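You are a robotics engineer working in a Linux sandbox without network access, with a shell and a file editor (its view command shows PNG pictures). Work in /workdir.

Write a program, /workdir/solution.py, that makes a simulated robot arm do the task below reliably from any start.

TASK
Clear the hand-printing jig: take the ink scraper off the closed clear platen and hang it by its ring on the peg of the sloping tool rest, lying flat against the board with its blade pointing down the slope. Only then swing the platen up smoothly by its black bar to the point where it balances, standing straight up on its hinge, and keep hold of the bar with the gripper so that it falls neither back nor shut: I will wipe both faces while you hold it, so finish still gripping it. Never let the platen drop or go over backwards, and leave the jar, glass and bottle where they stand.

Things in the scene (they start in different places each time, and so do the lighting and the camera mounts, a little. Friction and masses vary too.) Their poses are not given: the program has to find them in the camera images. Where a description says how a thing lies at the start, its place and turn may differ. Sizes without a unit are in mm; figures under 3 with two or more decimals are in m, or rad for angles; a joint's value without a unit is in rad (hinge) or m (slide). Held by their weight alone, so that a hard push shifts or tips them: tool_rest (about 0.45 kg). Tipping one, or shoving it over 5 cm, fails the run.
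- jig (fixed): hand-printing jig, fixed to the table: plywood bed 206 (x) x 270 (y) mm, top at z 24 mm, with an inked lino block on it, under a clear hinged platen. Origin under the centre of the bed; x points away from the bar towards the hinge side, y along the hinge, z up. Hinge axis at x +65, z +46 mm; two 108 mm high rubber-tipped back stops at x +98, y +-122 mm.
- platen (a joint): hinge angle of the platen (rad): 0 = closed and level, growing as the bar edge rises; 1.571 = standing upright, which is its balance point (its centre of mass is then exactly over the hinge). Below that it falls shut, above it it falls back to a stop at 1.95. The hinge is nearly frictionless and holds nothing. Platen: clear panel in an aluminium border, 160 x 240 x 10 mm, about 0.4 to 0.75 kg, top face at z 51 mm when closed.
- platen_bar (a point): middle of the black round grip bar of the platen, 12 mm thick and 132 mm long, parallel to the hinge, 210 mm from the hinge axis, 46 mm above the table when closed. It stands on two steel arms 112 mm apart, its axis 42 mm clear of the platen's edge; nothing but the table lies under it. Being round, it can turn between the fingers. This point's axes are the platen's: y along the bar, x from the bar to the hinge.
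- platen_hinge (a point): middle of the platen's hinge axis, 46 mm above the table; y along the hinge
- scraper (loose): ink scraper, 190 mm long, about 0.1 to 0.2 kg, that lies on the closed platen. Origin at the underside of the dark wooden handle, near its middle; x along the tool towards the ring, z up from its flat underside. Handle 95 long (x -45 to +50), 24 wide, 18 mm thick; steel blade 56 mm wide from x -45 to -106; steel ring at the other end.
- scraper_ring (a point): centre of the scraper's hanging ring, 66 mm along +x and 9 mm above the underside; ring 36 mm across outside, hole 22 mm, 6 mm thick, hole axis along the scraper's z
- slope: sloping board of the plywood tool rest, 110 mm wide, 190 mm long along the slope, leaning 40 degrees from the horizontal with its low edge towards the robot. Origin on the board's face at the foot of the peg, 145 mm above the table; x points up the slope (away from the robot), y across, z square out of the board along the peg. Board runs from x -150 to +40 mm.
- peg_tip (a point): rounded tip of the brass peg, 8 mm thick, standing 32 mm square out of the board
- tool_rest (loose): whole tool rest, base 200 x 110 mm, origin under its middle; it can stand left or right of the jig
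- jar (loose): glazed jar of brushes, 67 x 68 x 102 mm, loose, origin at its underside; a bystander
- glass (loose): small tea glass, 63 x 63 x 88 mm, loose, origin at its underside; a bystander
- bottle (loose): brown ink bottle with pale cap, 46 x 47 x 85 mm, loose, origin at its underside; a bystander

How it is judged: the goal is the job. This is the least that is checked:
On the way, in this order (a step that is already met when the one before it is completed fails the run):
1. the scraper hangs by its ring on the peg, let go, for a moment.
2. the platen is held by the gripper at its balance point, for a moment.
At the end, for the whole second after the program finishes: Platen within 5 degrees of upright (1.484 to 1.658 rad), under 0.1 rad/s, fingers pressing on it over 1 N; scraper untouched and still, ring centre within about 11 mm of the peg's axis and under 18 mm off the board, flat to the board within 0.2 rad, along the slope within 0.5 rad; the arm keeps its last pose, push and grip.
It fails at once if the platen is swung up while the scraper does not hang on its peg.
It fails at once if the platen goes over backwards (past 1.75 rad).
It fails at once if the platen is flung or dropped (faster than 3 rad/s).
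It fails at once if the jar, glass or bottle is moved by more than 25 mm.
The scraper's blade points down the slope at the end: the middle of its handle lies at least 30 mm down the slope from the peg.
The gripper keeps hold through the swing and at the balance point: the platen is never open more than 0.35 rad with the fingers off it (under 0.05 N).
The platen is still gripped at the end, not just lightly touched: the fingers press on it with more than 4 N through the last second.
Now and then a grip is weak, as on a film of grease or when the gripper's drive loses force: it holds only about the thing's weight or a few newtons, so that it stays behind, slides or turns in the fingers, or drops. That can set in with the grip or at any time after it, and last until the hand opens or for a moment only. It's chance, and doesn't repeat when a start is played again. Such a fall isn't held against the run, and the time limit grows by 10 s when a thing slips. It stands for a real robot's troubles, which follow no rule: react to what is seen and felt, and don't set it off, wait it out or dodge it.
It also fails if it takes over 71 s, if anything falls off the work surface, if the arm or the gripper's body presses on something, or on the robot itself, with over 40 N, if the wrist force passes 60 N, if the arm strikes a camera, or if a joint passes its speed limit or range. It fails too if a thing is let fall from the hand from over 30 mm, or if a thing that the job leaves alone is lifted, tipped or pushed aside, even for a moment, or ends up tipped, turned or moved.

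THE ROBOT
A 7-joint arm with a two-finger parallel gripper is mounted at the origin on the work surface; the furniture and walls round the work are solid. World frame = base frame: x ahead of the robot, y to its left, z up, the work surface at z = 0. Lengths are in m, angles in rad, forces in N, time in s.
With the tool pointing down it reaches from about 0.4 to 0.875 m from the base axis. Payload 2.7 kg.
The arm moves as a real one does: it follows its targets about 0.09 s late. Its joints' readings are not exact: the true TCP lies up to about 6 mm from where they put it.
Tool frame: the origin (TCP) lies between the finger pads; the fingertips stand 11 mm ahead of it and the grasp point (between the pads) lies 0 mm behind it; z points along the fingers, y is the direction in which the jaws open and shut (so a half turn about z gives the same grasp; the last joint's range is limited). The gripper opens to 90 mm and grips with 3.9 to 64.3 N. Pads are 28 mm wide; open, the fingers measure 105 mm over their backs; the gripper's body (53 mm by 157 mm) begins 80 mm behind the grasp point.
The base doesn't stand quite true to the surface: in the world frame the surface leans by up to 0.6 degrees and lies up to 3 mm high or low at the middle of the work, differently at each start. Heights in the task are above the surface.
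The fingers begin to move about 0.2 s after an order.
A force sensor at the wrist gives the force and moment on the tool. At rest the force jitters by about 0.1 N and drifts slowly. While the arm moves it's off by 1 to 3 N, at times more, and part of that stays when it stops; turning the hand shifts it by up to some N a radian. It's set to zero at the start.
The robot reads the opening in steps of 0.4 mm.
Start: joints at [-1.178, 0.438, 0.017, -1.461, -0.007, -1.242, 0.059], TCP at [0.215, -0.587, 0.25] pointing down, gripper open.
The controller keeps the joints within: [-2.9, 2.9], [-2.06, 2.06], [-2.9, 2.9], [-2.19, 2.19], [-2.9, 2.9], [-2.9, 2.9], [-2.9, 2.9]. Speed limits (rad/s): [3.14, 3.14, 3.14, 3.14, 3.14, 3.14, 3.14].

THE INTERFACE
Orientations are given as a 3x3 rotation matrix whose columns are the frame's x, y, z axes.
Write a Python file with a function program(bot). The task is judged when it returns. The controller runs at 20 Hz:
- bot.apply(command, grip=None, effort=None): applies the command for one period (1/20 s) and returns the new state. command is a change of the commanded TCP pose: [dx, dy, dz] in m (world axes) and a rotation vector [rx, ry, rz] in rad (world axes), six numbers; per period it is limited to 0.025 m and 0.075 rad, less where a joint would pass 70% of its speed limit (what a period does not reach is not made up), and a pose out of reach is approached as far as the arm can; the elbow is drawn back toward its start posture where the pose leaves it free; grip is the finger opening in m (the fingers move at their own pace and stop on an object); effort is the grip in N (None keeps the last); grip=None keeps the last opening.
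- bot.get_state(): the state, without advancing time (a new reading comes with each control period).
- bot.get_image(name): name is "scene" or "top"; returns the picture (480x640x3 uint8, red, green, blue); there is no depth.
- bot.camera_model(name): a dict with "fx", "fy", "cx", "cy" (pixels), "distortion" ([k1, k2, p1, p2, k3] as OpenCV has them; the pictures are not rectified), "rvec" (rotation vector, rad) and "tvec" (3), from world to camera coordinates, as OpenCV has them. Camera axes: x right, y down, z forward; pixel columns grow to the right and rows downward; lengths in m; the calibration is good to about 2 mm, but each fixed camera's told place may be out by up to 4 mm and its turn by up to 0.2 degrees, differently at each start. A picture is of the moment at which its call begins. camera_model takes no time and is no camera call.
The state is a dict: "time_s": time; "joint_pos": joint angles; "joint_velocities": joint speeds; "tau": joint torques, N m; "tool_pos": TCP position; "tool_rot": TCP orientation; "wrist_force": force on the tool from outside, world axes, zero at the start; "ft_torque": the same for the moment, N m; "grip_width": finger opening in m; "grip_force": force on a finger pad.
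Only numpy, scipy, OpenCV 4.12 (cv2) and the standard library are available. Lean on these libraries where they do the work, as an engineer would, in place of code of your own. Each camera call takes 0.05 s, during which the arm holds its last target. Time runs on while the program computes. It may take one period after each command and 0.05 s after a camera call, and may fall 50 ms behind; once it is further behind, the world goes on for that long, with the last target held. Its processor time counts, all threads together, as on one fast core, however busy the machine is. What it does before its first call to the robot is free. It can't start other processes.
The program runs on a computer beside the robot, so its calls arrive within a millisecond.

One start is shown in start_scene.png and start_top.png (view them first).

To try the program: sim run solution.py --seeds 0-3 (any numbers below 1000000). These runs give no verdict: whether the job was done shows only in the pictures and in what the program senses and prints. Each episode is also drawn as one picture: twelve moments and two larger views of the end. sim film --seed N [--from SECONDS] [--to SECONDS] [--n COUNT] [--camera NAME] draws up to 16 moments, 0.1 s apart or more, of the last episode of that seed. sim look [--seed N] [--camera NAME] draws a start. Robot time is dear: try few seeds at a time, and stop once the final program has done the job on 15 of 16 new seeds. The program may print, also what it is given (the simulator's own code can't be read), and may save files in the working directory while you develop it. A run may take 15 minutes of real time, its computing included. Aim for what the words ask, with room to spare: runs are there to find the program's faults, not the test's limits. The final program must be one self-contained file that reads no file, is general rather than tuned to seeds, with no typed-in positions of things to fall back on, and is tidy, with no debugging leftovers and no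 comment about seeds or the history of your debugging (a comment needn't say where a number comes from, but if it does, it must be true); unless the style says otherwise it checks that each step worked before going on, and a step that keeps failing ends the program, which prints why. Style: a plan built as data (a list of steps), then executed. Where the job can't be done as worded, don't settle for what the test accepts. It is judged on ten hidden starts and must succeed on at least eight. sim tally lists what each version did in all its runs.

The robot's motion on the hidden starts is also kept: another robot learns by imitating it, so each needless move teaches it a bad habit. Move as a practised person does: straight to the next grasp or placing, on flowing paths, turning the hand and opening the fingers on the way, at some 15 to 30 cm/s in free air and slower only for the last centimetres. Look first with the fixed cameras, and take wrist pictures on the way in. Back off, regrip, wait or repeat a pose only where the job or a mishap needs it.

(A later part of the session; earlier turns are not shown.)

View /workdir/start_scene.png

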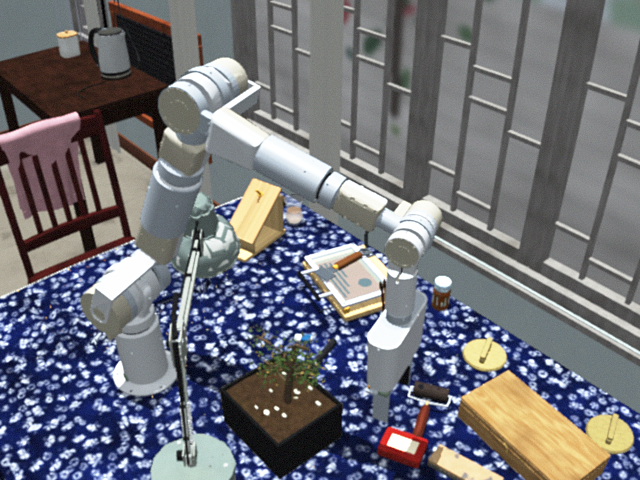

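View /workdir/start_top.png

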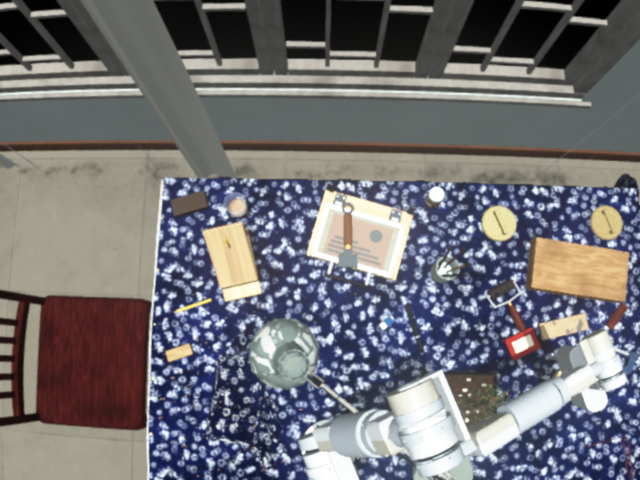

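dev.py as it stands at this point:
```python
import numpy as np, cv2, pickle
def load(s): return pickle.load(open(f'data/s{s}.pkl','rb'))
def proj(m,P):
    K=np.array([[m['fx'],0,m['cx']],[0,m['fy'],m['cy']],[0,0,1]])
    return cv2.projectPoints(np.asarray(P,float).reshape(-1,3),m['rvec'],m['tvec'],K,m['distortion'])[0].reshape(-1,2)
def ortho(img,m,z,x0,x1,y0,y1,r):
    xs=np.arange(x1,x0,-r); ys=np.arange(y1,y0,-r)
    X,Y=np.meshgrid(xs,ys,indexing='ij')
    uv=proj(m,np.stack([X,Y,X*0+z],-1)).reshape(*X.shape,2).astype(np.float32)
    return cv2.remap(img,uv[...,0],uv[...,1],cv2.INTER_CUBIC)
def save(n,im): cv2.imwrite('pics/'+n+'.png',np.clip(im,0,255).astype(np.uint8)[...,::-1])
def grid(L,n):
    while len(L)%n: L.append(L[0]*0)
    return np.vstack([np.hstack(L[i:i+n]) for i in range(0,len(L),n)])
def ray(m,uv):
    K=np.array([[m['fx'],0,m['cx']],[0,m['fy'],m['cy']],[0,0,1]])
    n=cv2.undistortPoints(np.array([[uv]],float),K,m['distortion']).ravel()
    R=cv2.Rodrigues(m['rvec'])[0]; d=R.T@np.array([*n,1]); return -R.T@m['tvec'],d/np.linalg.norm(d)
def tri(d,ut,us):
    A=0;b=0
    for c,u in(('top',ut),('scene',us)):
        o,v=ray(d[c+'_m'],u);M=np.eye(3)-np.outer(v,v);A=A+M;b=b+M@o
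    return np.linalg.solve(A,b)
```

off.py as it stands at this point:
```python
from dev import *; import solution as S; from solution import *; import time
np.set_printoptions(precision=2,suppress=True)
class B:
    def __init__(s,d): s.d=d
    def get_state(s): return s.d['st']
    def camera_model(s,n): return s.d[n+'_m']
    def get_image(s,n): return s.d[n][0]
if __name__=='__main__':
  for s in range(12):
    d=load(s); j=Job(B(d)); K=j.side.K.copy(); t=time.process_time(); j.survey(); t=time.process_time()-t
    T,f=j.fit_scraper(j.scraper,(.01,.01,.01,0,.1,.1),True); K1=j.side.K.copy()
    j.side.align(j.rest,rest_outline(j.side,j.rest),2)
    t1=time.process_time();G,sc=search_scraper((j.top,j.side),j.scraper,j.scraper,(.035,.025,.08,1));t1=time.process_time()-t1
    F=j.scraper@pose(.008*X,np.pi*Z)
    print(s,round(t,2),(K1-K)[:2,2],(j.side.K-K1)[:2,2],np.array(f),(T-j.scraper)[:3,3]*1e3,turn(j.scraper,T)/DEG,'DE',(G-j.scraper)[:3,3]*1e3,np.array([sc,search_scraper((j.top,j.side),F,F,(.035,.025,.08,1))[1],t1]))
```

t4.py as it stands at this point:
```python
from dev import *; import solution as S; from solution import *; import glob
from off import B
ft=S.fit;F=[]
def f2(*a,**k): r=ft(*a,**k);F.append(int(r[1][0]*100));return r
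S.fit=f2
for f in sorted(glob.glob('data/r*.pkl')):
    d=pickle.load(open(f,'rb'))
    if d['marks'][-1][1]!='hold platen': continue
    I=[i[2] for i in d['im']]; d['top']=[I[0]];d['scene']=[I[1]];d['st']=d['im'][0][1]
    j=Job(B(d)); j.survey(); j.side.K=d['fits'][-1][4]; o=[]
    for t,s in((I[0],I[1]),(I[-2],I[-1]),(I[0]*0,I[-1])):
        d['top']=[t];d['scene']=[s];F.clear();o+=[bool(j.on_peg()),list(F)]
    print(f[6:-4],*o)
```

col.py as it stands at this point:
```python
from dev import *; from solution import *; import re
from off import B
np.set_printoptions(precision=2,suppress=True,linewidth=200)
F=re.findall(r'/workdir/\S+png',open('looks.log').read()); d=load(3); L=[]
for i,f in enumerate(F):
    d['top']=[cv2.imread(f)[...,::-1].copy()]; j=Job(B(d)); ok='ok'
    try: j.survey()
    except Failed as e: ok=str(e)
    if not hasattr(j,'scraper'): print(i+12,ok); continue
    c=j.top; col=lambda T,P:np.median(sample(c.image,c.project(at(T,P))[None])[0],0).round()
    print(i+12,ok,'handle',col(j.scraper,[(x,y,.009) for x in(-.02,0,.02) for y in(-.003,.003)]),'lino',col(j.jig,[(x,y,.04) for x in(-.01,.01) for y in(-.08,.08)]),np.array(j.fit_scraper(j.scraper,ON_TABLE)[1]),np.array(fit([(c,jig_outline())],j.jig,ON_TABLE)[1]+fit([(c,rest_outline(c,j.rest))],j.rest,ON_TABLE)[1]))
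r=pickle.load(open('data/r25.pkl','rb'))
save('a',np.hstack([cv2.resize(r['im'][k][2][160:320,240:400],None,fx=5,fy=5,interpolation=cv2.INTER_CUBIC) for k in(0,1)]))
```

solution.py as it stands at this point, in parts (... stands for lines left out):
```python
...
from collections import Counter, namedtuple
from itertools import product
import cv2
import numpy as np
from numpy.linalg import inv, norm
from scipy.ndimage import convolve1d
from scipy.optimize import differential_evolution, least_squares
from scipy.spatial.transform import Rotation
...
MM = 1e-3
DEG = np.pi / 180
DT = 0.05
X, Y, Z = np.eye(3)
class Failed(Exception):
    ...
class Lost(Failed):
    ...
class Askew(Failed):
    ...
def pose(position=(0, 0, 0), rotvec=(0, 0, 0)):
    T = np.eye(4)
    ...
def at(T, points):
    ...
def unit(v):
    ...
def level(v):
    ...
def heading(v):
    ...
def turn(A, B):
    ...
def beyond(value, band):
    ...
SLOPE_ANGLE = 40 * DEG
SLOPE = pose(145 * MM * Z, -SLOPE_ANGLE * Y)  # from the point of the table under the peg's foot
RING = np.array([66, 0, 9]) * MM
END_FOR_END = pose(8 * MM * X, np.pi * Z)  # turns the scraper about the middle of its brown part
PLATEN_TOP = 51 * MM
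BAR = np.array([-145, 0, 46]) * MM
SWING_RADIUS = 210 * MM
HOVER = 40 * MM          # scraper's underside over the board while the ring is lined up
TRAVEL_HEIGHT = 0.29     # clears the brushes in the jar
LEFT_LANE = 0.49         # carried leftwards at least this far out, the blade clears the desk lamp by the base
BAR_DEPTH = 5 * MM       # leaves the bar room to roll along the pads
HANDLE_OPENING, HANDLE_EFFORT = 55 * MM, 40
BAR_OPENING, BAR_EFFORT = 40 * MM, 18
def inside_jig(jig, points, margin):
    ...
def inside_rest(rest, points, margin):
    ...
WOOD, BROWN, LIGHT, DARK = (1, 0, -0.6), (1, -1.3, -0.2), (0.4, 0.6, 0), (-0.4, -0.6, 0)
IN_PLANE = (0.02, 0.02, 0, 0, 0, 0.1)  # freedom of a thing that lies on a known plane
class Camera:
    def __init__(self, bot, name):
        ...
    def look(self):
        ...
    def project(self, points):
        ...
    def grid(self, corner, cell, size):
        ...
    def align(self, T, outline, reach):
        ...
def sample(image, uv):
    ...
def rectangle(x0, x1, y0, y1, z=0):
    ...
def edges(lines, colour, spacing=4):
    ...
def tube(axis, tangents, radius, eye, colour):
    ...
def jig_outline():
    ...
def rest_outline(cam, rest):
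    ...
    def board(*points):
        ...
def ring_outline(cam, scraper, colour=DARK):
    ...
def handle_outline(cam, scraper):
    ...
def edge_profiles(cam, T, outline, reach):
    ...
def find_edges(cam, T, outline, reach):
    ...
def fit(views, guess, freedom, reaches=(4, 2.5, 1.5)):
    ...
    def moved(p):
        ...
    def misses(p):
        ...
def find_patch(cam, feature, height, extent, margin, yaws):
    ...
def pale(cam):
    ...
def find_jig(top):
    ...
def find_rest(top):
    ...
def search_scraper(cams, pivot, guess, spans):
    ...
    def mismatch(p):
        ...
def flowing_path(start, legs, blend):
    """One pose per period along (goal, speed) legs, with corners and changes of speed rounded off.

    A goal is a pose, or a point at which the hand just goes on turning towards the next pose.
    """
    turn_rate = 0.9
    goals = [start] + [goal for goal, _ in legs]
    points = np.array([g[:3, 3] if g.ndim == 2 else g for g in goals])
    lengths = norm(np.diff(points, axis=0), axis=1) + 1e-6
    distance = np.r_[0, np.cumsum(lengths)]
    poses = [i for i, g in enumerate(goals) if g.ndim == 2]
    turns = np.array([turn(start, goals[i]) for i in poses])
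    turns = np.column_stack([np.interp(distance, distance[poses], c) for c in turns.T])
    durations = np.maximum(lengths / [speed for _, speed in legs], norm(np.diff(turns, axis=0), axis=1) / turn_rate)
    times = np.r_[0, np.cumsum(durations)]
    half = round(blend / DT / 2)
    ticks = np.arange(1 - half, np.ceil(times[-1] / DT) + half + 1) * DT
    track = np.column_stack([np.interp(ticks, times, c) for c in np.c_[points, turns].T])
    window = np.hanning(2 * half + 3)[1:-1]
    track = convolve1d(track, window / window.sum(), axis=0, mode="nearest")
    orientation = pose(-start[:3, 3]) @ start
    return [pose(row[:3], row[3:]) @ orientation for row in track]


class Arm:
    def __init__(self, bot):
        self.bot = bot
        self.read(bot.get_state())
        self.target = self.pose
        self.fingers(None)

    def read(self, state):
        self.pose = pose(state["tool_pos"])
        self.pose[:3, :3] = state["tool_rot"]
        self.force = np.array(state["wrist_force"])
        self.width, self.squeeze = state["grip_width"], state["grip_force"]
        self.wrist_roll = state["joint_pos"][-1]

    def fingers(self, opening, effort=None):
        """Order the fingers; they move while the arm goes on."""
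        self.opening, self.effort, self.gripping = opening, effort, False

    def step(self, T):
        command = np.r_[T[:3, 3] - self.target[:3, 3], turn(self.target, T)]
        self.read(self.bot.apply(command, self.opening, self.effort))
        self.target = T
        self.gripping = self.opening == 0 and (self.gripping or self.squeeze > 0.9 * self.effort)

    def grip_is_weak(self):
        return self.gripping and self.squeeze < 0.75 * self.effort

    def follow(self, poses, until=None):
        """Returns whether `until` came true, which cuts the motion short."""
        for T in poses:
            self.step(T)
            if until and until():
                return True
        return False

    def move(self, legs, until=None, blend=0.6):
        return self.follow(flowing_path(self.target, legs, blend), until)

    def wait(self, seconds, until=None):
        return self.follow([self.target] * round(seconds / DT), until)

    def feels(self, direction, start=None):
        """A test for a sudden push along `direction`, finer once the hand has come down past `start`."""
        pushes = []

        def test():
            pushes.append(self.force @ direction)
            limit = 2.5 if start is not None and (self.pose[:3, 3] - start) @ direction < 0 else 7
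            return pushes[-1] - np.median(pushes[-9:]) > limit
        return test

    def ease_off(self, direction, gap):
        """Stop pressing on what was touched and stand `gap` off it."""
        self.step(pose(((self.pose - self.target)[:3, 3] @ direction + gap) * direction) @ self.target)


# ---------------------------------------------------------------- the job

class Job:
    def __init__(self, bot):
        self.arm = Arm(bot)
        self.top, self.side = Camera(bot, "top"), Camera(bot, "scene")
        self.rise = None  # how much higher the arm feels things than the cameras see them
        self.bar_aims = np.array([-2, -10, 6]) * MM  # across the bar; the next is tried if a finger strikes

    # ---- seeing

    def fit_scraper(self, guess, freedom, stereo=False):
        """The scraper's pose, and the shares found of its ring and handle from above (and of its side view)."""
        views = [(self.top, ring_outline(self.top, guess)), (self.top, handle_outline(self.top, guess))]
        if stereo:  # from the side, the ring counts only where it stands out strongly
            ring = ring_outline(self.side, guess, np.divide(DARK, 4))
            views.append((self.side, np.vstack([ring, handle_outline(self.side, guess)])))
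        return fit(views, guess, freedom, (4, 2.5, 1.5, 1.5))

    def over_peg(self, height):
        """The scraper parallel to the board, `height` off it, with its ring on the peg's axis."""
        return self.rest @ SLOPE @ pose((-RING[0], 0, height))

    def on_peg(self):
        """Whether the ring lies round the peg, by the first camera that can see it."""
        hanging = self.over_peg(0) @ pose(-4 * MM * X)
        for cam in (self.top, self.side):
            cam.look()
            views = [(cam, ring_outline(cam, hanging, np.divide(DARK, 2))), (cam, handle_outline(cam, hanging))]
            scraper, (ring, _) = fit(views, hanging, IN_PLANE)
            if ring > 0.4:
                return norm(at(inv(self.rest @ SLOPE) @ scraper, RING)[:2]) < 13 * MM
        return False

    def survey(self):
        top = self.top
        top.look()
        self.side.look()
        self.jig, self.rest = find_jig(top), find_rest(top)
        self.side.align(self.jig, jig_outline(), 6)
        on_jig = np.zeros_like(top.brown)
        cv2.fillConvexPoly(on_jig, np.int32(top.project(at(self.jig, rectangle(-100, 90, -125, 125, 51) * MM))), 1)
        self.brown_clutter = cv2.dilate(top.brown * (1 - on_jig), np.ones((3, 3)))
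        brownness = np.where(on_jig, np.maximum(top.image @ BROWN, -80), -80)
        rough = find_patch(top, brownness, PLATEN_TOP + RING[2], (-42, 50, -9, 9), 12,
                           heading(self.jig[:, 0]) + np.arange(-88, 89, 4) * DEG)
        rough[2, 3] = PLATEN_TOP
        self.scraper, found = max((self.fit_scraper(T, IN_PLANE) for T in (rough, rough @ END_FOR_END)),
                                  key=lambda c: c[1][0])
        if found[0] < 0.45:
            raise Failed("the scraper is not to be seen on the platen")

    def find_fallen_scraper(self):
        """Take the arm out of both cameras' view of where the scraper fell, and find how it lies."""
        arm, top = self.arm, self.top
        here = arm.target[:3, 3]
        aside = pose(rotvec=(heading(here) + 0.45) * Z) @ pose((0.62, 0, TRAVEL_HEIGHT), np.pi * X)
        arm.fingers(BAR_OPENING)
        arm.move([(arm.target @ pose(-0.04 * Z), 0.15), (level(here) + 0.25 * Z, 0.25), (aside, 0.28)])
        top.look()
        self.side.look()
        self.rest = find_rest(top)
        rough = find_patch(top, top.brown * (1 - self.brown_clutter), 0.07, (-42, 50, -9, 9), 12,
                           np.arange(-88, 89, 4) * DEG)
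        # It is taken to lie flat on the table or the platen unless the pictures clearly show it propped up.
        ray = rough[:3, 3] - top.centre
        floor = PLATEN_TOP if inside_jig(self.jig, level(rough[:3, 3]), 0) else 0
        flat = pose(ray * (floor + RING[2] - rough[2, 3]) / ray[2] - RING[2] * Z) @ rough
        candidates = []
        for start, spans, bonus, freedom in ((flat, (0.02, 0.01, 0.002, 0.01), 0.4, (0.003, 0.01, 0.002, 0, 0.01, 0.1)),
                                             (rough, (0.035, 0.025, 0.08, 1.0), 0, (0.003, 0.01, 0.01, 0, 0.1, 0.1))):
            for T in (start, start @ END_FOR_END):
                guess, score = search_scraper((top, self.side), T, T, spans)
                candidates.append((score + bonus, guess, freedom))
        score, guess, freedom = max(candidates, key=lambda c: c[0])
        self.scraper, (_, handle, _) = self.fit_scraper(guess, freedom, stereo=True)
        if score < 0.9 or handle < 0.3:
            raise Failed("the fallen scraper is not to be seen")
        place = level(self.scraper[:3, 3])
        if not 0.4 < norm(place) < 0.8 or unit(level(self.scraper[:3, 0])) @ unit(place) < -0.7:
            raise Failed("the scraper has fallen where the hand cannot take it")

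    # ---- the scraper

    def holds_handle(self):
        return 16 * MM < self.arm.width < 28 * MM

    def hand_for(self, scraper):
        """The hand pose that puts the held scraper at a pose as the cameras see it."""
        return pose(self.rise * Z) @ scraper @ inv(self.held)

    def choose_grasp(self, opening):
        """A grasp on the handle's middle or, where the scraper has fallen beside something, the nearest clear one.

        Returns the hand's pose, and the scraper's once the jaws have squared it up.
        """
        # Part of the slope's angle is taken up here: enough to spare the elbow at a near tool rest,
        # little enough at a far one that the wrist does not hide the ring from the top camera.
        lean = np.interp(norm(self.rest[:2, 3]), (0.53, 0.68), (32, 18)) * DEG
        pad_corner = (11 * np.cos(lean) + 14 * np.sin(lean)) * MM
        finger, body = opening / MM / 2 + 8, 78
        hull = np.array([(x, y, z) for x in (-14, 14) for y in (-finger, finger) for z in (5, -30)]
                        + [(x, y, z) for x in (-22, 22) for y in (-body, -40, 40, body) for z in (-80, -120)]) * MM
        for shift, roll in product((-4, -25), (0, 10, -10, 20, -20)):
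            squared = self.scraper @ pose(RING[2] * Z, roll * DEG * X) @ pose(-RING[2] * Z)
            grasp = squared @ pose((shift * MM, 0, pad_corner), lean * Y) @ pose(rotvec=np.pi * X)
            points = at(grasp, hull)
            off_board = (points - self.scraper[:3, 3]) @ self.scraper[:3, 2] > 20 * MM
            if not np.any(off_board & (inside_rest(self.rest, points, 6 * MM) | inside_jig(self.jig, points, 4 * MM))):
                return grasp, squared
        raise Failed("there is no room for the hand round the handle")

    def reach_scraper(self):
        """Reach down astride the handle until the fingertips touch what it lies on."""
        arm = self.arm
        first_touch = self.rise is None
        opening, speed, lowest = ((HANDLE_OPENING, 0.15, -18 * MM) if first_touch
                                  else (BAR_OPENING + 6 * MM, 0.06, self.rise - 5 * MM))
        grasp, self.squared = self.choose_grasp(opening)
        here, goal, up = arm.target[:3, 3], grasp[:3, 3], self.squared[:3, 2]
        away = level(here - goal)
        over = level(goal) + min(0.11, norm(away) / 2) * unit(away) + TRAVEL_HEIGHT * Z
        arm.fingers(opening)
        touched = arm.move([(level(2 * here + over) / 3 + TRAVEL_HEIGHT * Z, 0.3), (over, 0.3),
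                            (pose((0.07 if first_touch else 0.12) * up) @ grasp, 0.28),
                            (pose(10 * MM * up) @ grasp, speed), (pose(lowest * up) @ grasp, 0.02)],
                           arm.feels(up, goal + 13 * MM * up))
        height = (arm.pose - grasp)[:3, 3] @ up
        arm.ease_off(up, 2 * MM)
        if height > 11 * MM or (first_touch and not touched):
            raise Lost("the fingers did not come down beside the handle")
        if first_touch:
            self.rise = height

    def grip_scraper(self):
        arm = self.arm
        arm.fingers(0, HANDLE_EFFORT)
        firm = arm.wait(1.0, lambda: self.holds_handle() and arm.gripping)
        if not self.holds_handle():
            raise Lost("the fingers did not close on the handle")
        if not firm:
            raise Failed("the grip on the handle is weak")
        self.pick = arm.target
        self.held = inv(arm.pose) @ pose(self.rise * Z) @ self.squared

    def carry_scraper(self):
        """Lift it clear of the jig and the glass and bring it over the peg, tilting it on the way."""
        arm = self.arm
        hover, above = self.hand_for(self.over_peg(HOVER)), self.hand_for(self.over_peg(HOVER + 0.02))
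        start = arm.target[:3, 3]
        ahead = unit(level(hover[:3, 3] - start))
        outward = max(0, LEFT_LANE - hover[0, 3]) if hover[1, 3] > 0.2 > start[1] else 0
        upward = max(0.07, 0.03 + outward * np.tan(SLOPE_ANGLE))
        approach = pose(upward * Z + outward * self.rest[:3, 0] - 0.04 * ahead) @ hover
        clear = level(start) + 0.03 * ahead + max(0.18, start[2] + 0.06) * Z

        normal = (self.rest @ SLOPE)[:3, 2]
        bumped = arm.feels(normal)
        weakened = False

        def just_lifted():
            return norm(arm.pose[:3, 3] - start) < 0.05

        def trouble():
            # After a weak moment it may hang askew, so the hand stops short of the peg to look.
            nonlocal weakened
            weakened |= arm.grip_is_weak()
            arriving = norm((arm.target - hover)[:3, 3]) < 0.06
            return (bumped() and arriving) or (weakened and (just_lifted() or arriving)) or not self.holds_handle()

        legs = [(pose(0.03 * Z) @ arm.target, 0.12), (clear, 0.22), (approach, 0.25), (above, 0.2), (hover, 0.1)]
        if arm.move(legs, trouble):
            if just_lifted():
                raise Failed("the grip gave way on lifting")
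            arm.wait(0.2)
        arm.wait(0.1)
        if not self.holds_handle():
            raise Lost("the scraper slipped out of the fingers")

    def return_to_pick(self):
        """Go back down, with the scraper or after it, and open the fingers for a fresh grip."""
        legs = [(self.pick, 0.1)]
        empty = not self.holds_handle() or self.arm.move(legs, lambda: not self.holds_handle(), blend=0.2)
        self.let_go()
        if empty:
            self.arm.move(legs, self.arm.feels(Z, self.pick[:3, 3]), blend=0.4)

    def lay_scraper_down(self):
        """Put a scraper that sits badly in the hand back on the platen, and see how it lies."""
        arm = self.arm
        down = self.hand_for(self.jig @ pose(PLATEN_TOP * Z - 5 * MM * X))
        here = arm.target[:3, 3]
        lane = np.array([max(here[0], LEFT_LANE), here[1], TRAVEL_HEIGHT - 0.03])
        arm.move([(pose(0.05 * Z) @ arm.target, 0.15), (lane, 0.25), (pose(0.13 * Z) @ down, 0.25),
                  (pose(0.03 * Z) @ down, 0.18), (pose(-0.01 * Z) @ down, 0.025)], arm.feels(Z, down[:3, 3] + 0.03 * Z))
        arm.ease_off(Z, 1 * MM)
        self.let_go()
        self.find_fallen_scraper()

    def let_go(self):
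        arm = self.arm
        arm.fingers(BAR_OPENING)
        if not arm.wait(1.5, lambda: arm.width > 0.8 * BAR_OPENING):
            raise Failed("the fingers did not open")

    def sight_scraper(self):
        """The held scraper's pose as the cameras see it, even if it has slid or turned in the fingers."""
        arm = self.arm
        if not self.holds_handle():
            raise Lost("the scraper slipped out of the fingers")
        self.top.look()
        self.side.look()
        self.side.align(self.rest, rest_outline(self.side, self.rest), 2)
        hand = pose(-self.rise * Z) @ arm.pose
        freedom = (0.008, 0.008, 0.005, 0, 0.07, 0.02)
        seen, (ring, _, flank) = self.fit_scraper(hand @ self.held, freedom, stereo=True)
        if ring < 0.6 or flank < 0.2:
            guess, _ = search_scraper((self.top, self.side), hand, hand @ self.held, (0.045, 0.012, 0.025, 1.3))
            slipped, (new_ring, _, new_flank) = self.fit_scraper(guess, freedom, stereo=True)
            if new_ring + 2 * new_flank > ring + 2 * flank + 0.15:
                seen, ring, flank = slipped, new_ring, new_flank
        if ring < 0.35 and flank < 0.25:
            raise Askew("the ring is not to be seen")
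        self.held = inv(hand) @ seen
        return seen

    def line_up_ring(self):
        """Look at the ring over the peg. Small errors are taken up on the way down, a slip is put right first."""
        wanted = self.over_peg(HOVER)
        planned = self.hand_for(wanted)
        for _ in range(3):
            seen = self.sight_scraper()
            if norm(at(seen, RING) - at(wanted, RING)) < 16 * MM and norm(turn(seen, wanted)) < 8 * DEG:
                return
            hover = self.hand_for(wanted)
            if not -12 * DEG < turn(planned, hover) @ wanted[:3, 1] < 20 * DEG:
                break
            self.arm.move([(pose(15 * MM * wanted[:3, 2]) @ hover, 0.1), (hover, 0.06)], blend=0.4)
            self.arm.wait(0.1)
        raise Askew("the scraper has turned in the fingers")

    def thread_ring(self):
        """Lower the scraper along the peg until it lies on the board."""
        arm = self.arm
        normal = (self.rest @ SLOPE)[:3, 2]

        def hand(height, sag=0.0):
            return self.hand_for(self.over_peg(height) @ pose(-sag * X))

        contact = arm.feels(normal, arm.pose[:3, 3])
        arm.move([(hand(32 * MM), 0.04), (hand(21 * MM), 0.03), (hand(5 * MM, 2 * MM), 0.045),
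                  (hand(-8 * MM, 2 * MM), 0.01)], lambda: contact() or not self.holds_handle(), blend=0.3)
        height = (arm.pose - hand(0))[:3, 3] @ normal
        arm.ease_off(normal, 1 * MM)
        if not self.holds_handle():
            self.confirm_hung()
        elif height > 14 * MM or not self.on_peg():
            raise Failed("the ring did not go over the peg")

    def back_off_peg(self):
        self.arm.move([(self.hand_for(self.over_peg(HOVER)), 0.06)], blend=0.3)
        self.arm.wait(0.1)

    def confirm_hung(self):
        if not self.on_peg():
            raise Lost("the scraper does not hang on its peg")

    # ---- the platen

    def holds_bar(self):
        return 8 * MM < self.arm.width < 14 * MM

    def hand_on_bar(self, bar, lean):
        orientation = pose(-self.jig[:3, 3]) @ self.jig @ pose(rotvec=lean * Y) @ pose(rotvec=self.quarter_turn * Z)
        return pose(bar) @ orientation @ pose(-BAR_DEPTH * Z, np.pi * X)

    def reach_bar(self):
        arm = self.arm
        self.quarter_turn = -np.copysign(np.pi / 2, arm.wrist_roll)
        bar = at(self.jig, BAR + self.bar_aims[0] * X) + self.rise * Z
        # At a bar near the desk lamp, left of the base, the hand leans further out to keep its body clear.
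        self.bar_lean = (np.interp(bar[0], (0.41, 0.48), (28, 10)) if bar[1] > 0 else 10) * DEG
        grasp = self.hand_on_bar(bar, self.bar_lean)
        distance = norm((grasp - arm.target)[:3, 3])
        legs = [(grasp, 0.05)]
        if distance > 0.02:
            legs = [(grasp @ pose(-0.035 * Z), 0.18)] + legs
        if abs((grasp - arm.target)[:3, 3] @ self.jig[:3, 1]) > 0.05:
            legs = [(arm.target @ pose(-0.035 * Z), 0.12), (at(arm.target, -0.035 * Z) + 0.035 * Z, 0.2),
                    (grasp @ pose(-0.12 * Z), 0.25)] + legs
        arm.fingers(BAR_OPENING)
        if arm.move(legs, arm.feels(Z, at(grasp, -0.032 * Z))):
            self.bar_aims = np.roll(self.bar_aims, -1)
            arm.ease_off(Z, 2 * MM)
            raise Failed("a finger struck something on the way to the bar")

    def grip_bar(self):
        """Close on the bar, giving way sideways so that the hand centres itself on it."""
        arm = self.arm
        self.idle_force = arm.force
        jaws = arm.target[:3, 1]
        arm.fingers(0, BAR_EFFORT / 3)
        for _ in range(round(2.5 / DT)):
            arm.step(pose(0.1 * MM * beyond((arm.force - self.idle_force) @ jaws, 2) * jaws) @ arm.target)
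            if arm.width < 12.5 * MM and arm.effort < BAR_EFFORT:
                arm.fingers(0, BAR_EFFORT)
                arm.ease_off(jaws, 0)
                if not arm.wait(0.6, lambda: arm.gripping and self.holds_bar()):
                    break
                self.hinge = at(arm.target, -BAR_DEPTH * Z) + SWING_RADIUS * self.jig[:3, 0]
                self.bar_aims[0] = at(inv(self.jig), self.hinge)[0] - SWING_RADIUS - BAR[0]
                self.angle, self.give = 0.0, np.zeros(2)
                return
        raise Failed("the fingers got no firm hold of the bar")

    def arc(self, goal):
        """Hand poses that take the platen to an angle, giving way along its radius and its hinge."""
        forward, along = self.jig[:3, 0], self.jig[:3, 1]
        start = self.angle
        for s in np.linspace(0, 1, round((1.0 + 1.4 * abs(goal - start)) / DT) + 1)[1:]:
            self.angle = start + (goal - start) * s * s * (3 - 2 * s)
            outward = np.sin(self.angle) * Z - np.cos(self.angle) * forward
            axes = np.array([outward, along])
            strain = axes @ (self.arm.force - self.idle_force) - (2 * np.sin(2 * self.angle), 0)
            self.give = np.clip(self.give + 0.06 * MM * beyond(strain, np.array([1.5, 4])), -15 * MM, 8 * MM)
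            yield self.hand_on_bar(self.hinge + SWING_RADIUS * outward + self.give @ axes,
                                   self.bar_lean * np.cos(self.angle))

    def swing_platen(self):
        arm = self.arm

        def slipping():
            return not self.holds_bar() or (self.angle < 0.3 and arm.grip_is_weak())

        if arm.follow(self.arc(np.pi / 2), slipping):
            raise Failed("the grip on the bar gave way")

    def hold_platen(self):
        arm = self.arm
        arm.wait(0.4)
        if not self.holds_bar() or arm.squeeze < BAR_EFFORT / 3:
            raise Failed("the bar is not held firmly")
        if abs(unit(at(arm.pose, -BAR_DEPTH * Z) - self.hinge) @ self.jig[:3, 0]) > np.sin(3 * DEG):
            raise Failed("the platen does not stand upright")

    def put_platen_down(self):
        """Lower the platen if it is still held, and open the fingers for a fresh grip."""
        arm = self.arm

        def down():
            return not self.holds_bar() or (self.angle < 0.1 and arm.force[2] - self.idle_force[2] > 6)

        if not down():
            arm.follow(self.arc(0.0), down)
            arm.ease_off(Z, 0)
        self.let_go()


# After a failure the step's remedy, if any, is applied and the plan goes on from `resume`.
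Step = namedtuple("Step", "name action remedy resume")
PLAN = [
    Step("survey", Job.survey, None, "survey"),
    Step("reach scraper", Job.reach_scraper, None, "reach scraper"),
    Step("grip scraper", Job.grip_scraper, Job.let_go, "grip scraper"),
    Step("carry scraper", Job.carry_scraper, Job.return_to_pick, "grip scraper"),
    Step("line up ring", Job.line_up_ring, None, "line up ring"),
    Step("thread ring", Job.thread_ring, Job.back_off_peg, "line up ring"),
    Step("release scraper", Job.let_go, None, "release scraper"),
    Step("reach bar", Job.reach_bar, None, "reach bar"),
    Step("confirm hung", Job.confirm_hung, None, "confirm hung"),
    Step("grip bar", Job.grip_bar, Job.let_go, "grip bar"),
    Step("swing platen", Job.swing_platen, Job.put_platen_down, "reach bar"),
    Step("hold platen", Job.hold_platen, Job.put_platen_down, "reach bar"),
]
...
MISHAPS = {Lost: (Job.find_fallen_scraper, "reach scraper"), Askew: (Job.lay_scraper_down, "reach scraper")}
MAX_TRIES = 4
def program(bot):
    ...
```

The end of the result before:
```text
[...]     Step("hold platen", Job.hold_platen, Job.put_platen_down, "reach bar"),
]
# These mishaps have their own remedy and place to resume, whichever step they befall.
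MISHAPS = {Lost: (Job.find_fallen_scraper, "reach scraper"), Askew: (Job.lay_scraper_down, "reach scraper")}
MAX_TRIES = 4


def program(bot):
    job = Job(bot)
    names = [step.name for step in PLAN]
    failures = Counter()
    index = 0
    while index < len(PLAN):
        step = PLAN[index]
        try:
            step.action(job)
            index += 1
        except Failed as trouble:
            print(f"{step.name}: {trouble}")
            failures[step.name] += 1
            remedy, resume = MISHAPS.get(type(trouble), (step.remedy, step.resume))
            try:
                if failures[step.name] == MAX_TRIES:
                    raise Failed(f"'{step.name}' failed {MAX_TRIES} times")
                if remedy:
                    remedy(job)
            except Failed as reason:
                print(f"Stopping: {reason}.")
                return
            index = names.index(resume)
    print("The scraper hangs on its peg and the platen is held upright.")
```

```bash
cd /workdir; sed -i 's/off_board/raised/g' solution.py; cat > t5.py <<'E'
from dev import *; from solution import *; import glob
from off import B
np.set_printoptions(precision=1,suppress=True)
L=[]
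for f in sorted(glob.glob('data/r*.pkl')):
    d=pickle.load(open(f,'rb'))
    if d['marks'][-1][1]!='hold platen': continue
    I=[i[2] for i in d['im']]; d['top']=[I[0]];d['scene']=[I[1]];d['st']=d['im'][0][1]
    j=Job(B(d)); j.survey(); d['top']=[I[-2]];d['scene']=[I[-1]]; j.top.look(); j.side.look()
    A=np.arange(75,105,.25); sc=[]
    for a in A:
        P=at(j.jig@pose((.065,0,.046),a*DEG*Y),[(-.21,y,0) for y in np.r_[np.linspace(-.062,-.025,8),np.linspace(.035,.062,6)]])
        sc.append(sample(cv2.GaussianBlur(j.side.image,(0,0),1),j.side.project(P)[None]).mean())
    R,_=fit([(j.top,rest_outline(j.top,j.rest))],j.rest,IN_PLANE)
    print(f[6:-4],'angle',A[np.argmin(sc)],'rest',(R-j.rest)[:2,3]*1e3,'%.1f'%(turn(j.rest,R)[2]/DEG),end=' ; ')
    L.append(np.abs(I[0].astype(float)-I[-2])[160:400,140:520]*3)
save('a',grid(L[:20],5))
E
python3 t5.py
```

View /workdir/pics/a.png

```text
0 angle 90.75 rest [ 0.3 -0.1] 0.2 ; 1 angle 89.5 rest [0. 0.] -0.0 ; 10 angle 89.5 rest [0.1 0. ] -0.0 ; 2 angle 90.0 rest [ 0.5 -0.7] 0.0 ; 22 angle 89.25 rest [ 1.7 -0.1] 0.1 ; 24 angle 89.25 rest [ 0.1 -0. ] 0.0 ; 26 angle 89.0 rest [0.5 0.1] 0.1 ; 27 angle 90.25 rest [0.5 0. ] 0.1 ; 28 angle 90.25 rest [0.6 0.2] -0.1 ; 29 angle 89.75 rest [0.3 0.1] 0.0 ; 3 angle 89.5 rest [ 0.4 -0. ] 0.0 ; 30 angle 89.25 rest [ 1.6 -1.6] 0.6 ; 31 angle 90.25 rest [0.3 0.1] 0.1 ; 4 angle 89.5 rest [0.3 0. ] -0.0 ; 40 angle 88.75 rest [ 0.2 -0.1] 0.1 ; 41 angle 90.25 rest [0.2 0.1] -0.0 ; 43 angle 90.0 rest [0.7 0.2] 0.1 ; 44 angle 89.75 rest [-0.2 -0.2] -0.2 ; 45 angle 89.5 rest [1.4 1. ] 0.3 ; 46 angle 90.0 rest [-2.9 -2. ] -0.2 ; 47 angle 89.75 rest [ 0.2 -0. ] 0.2 ; 48 angle 89.5 rest [ 0.9 -0.2] 0.0 ; 49 angle 89.25 rest [1.1 0.4] -0.3 ; 5 angle 89.5 rest [ 0.3 -0. ] -0.1 ; 6 angle 89.25 rest [ 0.2 -0.3] -0.1 ; 7 angle 90.25 rest [0. 0.] -0.0 ; 8 angle 89.5 rest [ 0.3 -0. ] 0.0 ; 9 angle 89.75 rest [ 0.1 -0. ] 0.0 ;
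```

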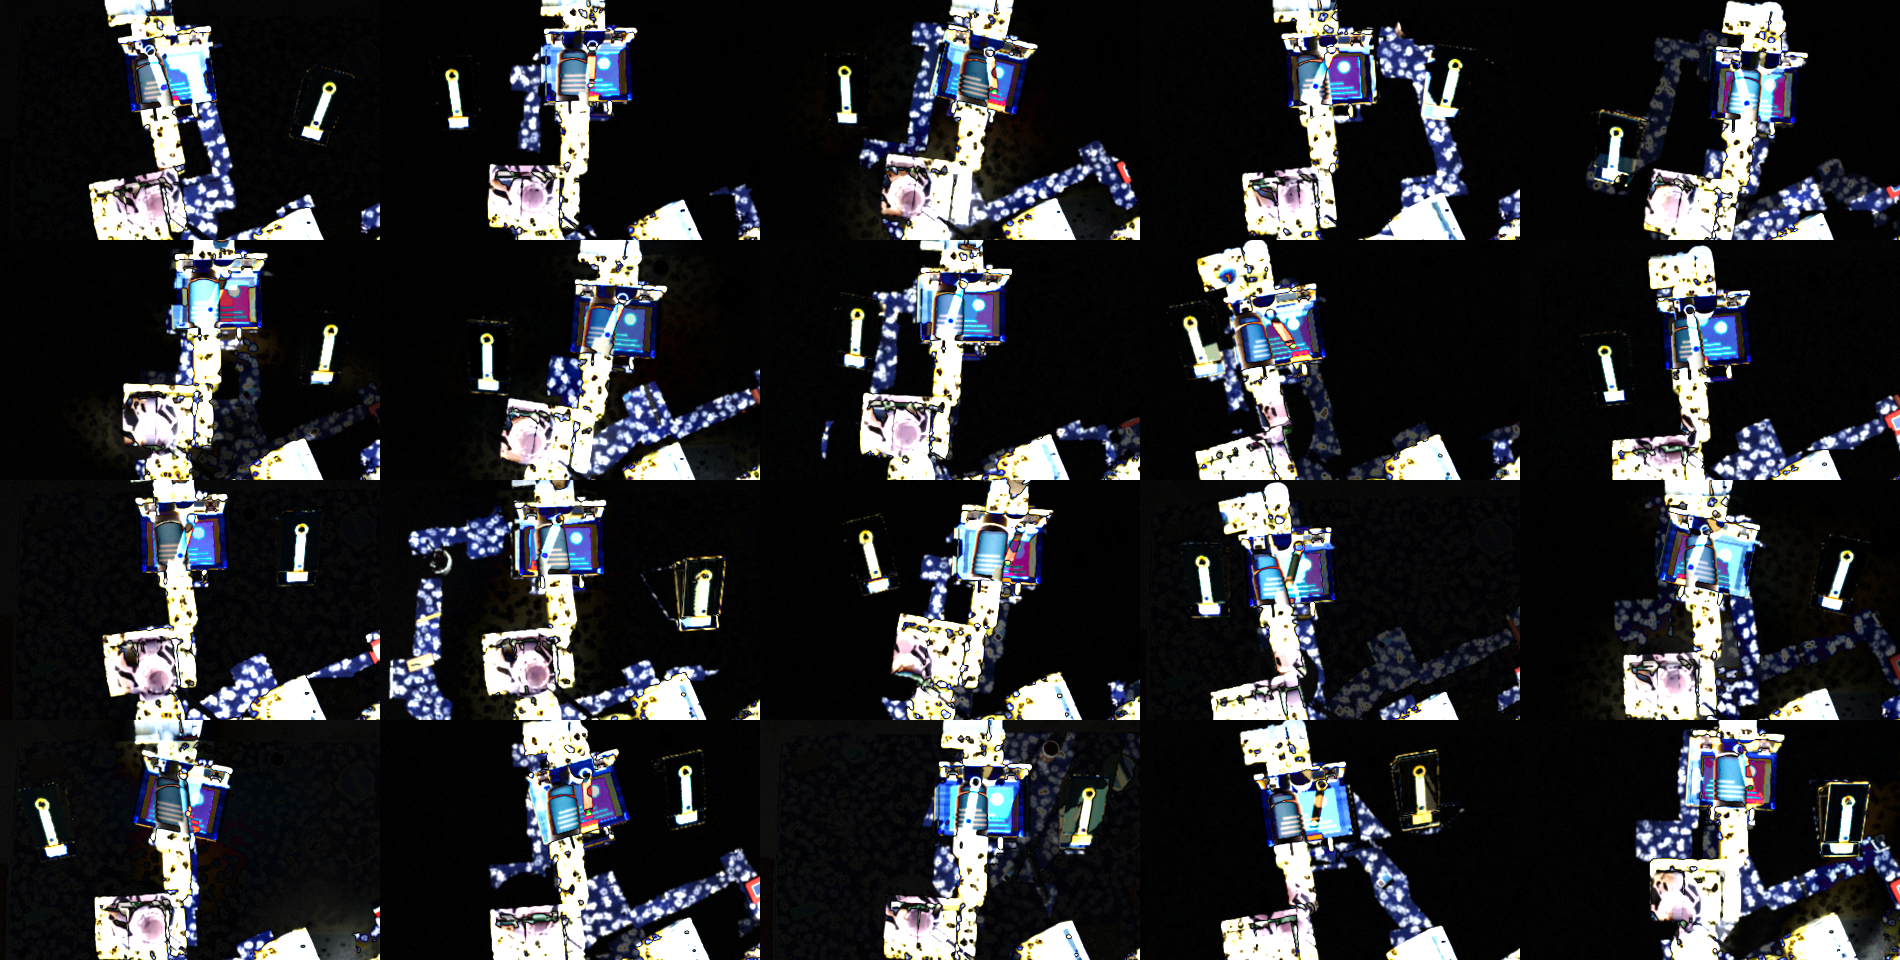

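```bash
cd /workdir; sim run solution.py --seeds 1000-1015 > final.log; grep -v -e "printed:" -e drawn final.log | sed "s/(forces.*limit)//"; python3 -c "
from dev import *; import re
F=re.findall(r'/workdir/\S+png',open('final.log').read()); L=[]
for f in F:
    im=cv2.imread(f)[...,::-1]; o=np.hstack([im[790:1020,160:480],im[790:1020,770:1080]]).copy(); cv2.putText(o,f[-8:-4],(3,16),0,.6,(255,255,0),2); L.append(o)
save('a',grid(L,3))"
```

View /workdir/pics/a.png

```text
seed 1000: ran (19.88 s, 0.23 s of it while the program computed)
  peaks : {'wrist_N': 11.42, 'joint_speed': 0.38}
    The scraper hangs on its peg and the platen is held upright.
seed 1001: ran (20.62 s, 0.32 s of it while the program computed)
  peaks : {'wrist_N': 21.73, 'joint_speed': 0.43}
    carry scraper: the grip gave way on lifting
    The scraper hangs on its peg and the platen is held upright.
seed 1002: ran (19.6 s, 0.25 s of it while the program computed)
  peaks : {'wrist_N': 28.13, 'joint_speed': 0.34}
    The scraper hangs on its peg and the platen is held upright.
seed 1003: ran (20.72 s, 0.23 s of it while the program computed)
  peaks : {'wrist_N': 17.11, 'joint_speed': 0.22}
    The scraper hangs on its peg and the platen is held upright.
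seed 1004: ran (19.68 s, 0.23 s of it while the program computed)
  peaks : {'wrist_N': 12.39, 'joint_speed': 0.32}
    The scraper hangs on its peg and the platen is held upright.
seed 1005: ran (20.11 s, 0.21 s of it while the program computed)
  peaks : {'wrist_N': 11.63, 'joint_speed': 0.22}
    The scraper hangs on its peg and the platen is held upright.
seed 1006: ran (20.17 s, 0.22 s of it while the program computed)
  peaks : {'wrist_N': 12.92, 'joint_speed': 0.21}
    The scraper hangs on its peg and the platen is held upright.
seed 1007: ran (20.27 s, 0.22 s of it while the program computed)
  peaks : {'wrist_N': 23.84, 'joint_speed': 0.28}
    The scraper hangs on its peg and the platen is held upright.
seed 1008: ran (21.85 s, 0.2 s of it while the program computed)
  peaks : {'wrist_N': 16.34, 'joint_speed': 0.23}
    The scraper hangs on its peg and the platen is held upright.
seed 1009: ran (19.45 s, 0.2 s of it while the program computed)
  peaks : {'wrist_N': 12.88, 'joint_speed': 0.28}
    The scraper hangs on its peg and the platen is held upright.
seed 1010: ran (20.51 s, 0.21 s of it while the program computed)
  peaks : {'wrist_N': 10.36, 'joint_speed': 0.2}
    The scraper hangs on its peg and the platen is held upright.
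seed 1011: ran (19.67 s, 0.23 s of it while the program computed)
  peaks : {'wrist_N': 13.71, 'joint_speed': 0.46}
    The scraper hangs on its peg and the platen is held upright.
seed 1012: ran (20.07 s, 0.23 s of it while the program computed)
  peaks : {'wrist_N': 13.58, 'joint_speed': 0.32}
    The scraper hangs on its peg and the platen is held upright.
seed 1013: ran (19.56 s, 0.21 s of it while the program computed)
  peaks : {'wrist_N': 20.94, 'joint_speed': 0.29}
    The scraper hangs on its peg and the platen is held upright.
seed 1014: ran (19.46 s, 0.21 s of it while the program computed)
  peaks : {'wrist_N': 11.8, 'joint_speed': 0.27}
    The scraper hangs on its peg and the platen is held upright.
seed 1015: ran (20.67 s, 0.22 s of it while the program computed)
  peaks : {'wrist_N': 14.68, 'joint_speed': 0.22}
    The scraper hangs on its peg and the platen is held upright.
16 run
```

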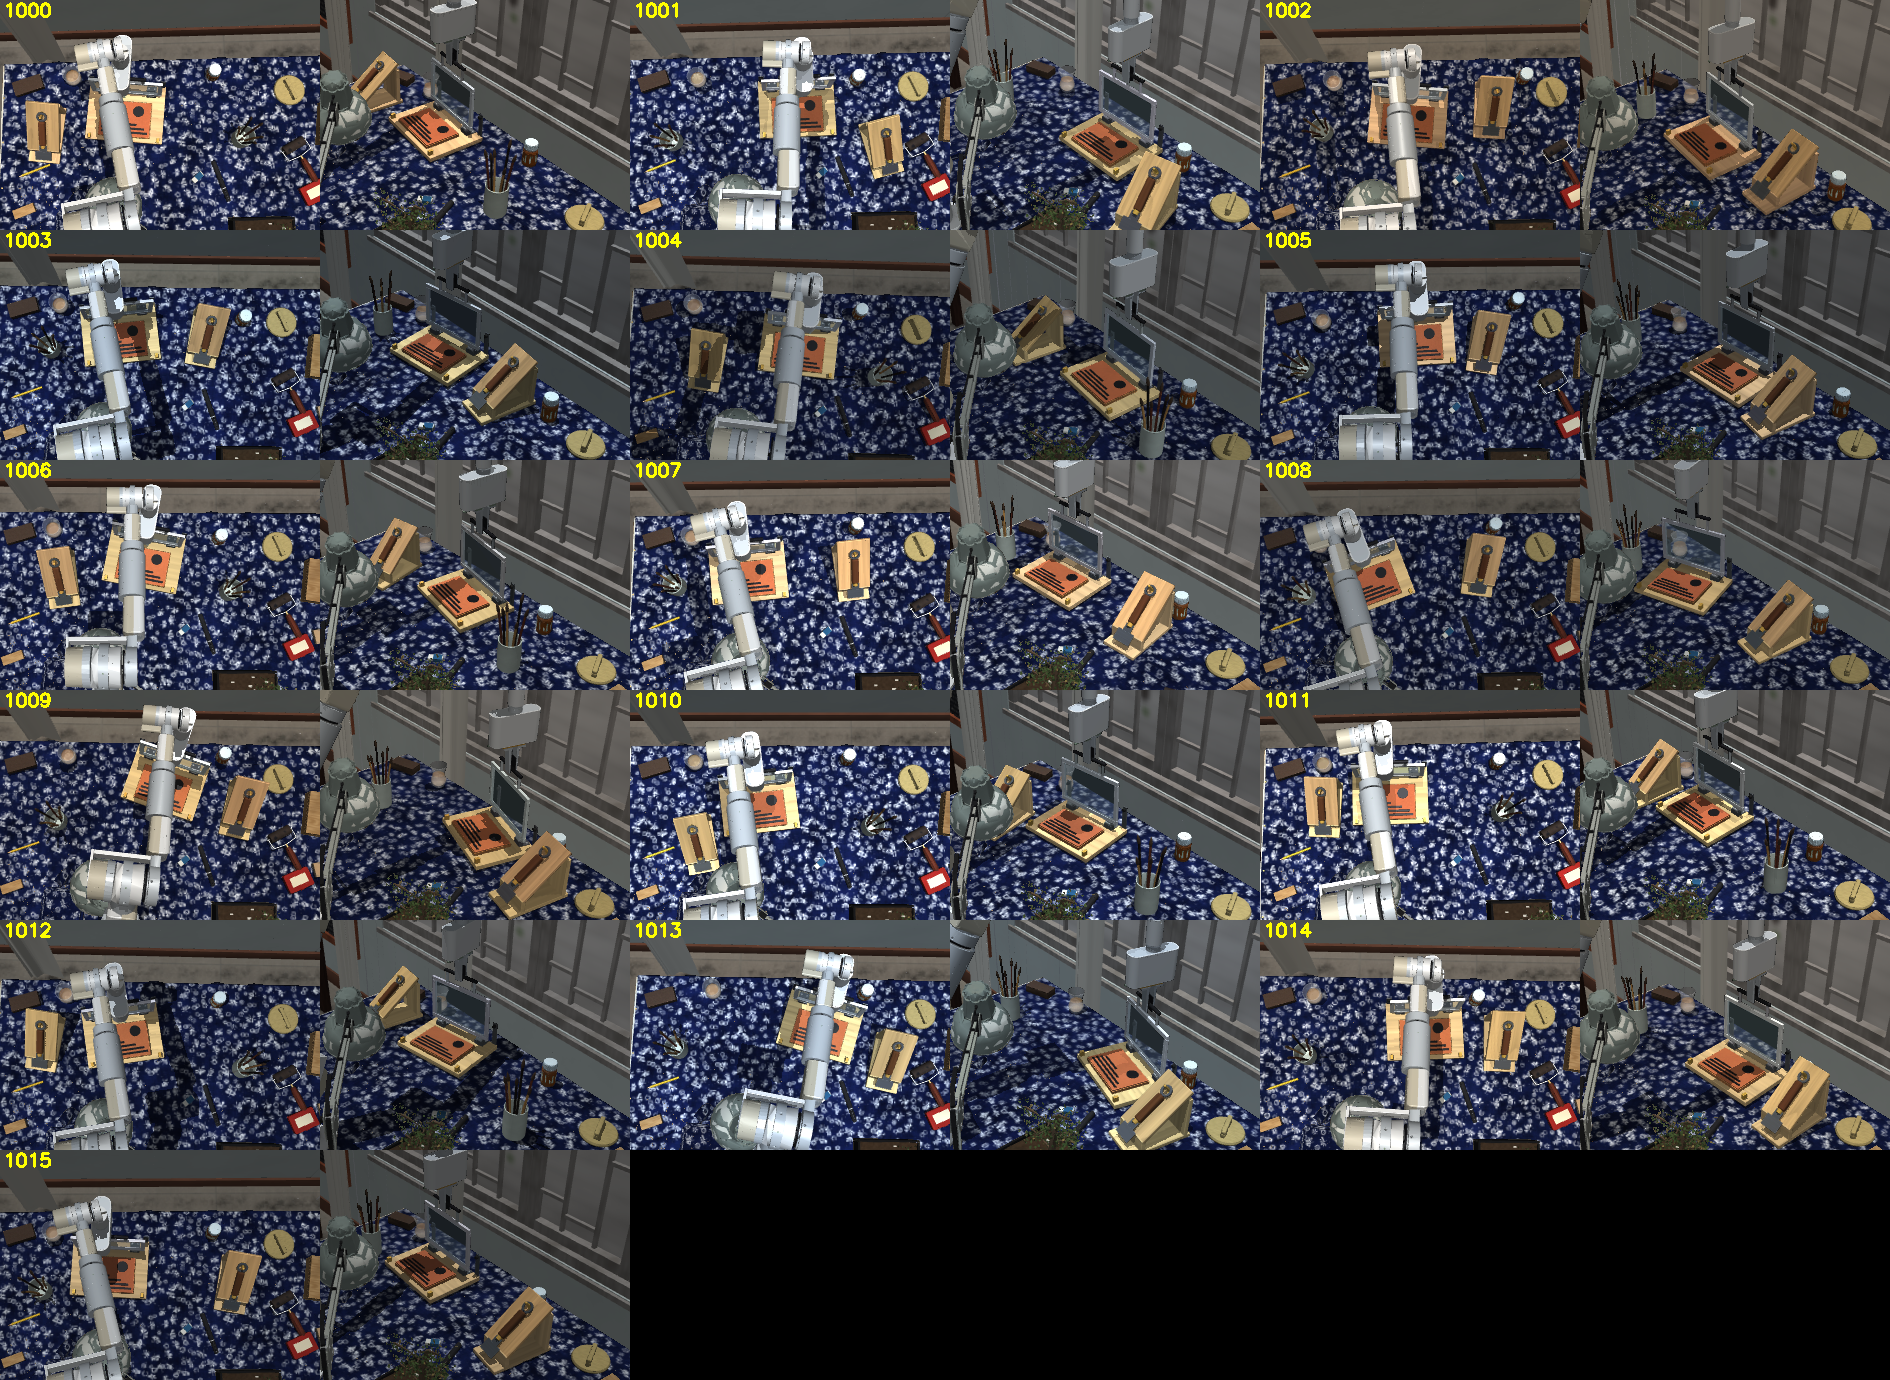

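```bash
cd /workdir; sim tally; grep -n -i -E "seed|debug|open\(|pickle|TODO" solution.py; sed -n 1,90p solution.py
```

```text
version 1, cap.py: 18 runs, on seeds 0-11,14-15,17,19,44-45; peak wrist force 0 N, highest fall 0 mm, largest shift of a thing to be left alone 0 mm
version 2, devrun.py: 2 runs, on seeds 0-1; peak wrist force 61 N, highest fall 1 mm, largest shift of a thing to be left alone 0 mm
version 3, devrun.py: 4 runs, on seeds 0-2,22; peak wrist force 20 N, highest fall 1 mm, largest shift of a thing to be left alone 0 mm
version 4, devrun.py: 8 runs, on seeds 3-10; peak wrist force 25 N, highest fall 1 mm, largest shift of a thing to be left alone 0 mm
version 5, devrun.py: 8 runs, on seeds 24-31; peak wrist force 22 N, highest fall 1 mm, largest shift of a thing to be left alone 0 mm
version 6, devrun.py: 4 runs, on seeds 40-43; peak wrist force 62 N, highest fall 121 mm, largest shift of a thing to be left alone 0 mm
version 7, devrun.py: 4 runs, on seeds 44-47; peak wrist force 34 N, highest fall 3 mm, largest shift of a thing to be left alone 0 mm
version 8, devrun.py: 3 runs, on seeds 42,48-49; peak wrist force 13 N, highest fall 124 mm, largest shift of a thing to be left alone 0 mm
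version 9, solution.py as it stands: 16 runs, on seeds 1000-1015; peak wrist force 28 N, highest fall 1 mm, largest shift of a thing to be left alone 0 mm
"""Hang the ink scraper on its peg, then swing the platen upright and hold it there.

Poses are 4x4 matrices in metres. The things are found by fitting their outlines to the
pictures; heights are confirmed by touch. PLAN, at the end, lists the steps of the job.
"""
from collections import Counter, namedtuple
from itertools import product

import cv2
import numpy as np
from numpy.linalg import inv, norm
from scipy.ndimage import convolve1d
from scipy.optimize import differential_evolution, least_squares
from scipy.spatial.transform import Rotation

cv2.setNumThreads(1)

MM = 1e-3
DEG = np.pi / 180
DT = 0.05
X, Y, Z = np.eye(3)


class Failed(Exception):
    """A step did not have the effect it should."""


class Lost(Failed):
    """The scraper is neither in the hand nor on the peg."""


class Askew(Failed):
    """The scraper has slipped too far in the fingers to be hung."""


# ---------------------------------------------------------------- geometry

def pose(position=(0, 0, 0), rotvec=(0, 0, 0)):
    T = np.eye(4)
    T[:3, :3] = cv2.Rodrigues(np.array(rotvec, float))[0]
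    T[:3, 3] = position
    return T


def at(T, points):
    return np.asarray(points, float) @ T[:3, :3].T + T[:3, 3]


def unit(v):
    return v / np.maximum(norm(v, axis=-1, keepdims=True), 1e-9)


def level(v):
    return v * (1, 1, 0)


def heading(v):
    return np.arctan2(v[1], v[0])


def turn(A, B):
    """World rotation vector that takes the orientation of A to that of B."""
    return Rotation.from_matrix(B[:3, :3] @ A[:3, :3].T).as_rotvec()


def beyond(value, band):
    """The part of a value that exceeds a dead band."""
    return value - np.clip(value, -band, band)


SLOPE_ANGLE = 40 * DEG
SLOPE = pose(145 * MM * Z, -SLOPE_ANGLE * Y)  # from the point of the table under the peg's foot
RING = np.array([66, 0, 9]) * MM
END_FOR_END = pose(8 * MM * X, np.pi * Z)  # turns the scraper about the middle of its brown part
PLATEN_TOP = 51 * MM
BAR = np.array([-145, 0, 46]) * MM
SWING_RADIUS = 210 * MM

HOVER = 40 * MM          # scraper's underside over the board while the ring is lined up
TRAVEL_HEIGHT = 0.29     # clears the brushes in the jar
LEFT_LANE = 0.49         # carried leftwards at least this far out, the blade clears the desk lamp by the base
BAR_DEPTH = 5 * MM       # leaves the bar room to roll along the pads
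HANDLE_OPENING, HANDLE_EFFORT = 55 * MM, 40
BAR_OPENING, BAR_EFFORT = 40 * MM, 18


def inside_jig(jig, points, margin):
    return np.all(abs(at(inv(jig), points)) < np.array([0.103, 0.125, PLATEN_TOP]) + margin, axis=-1)
```

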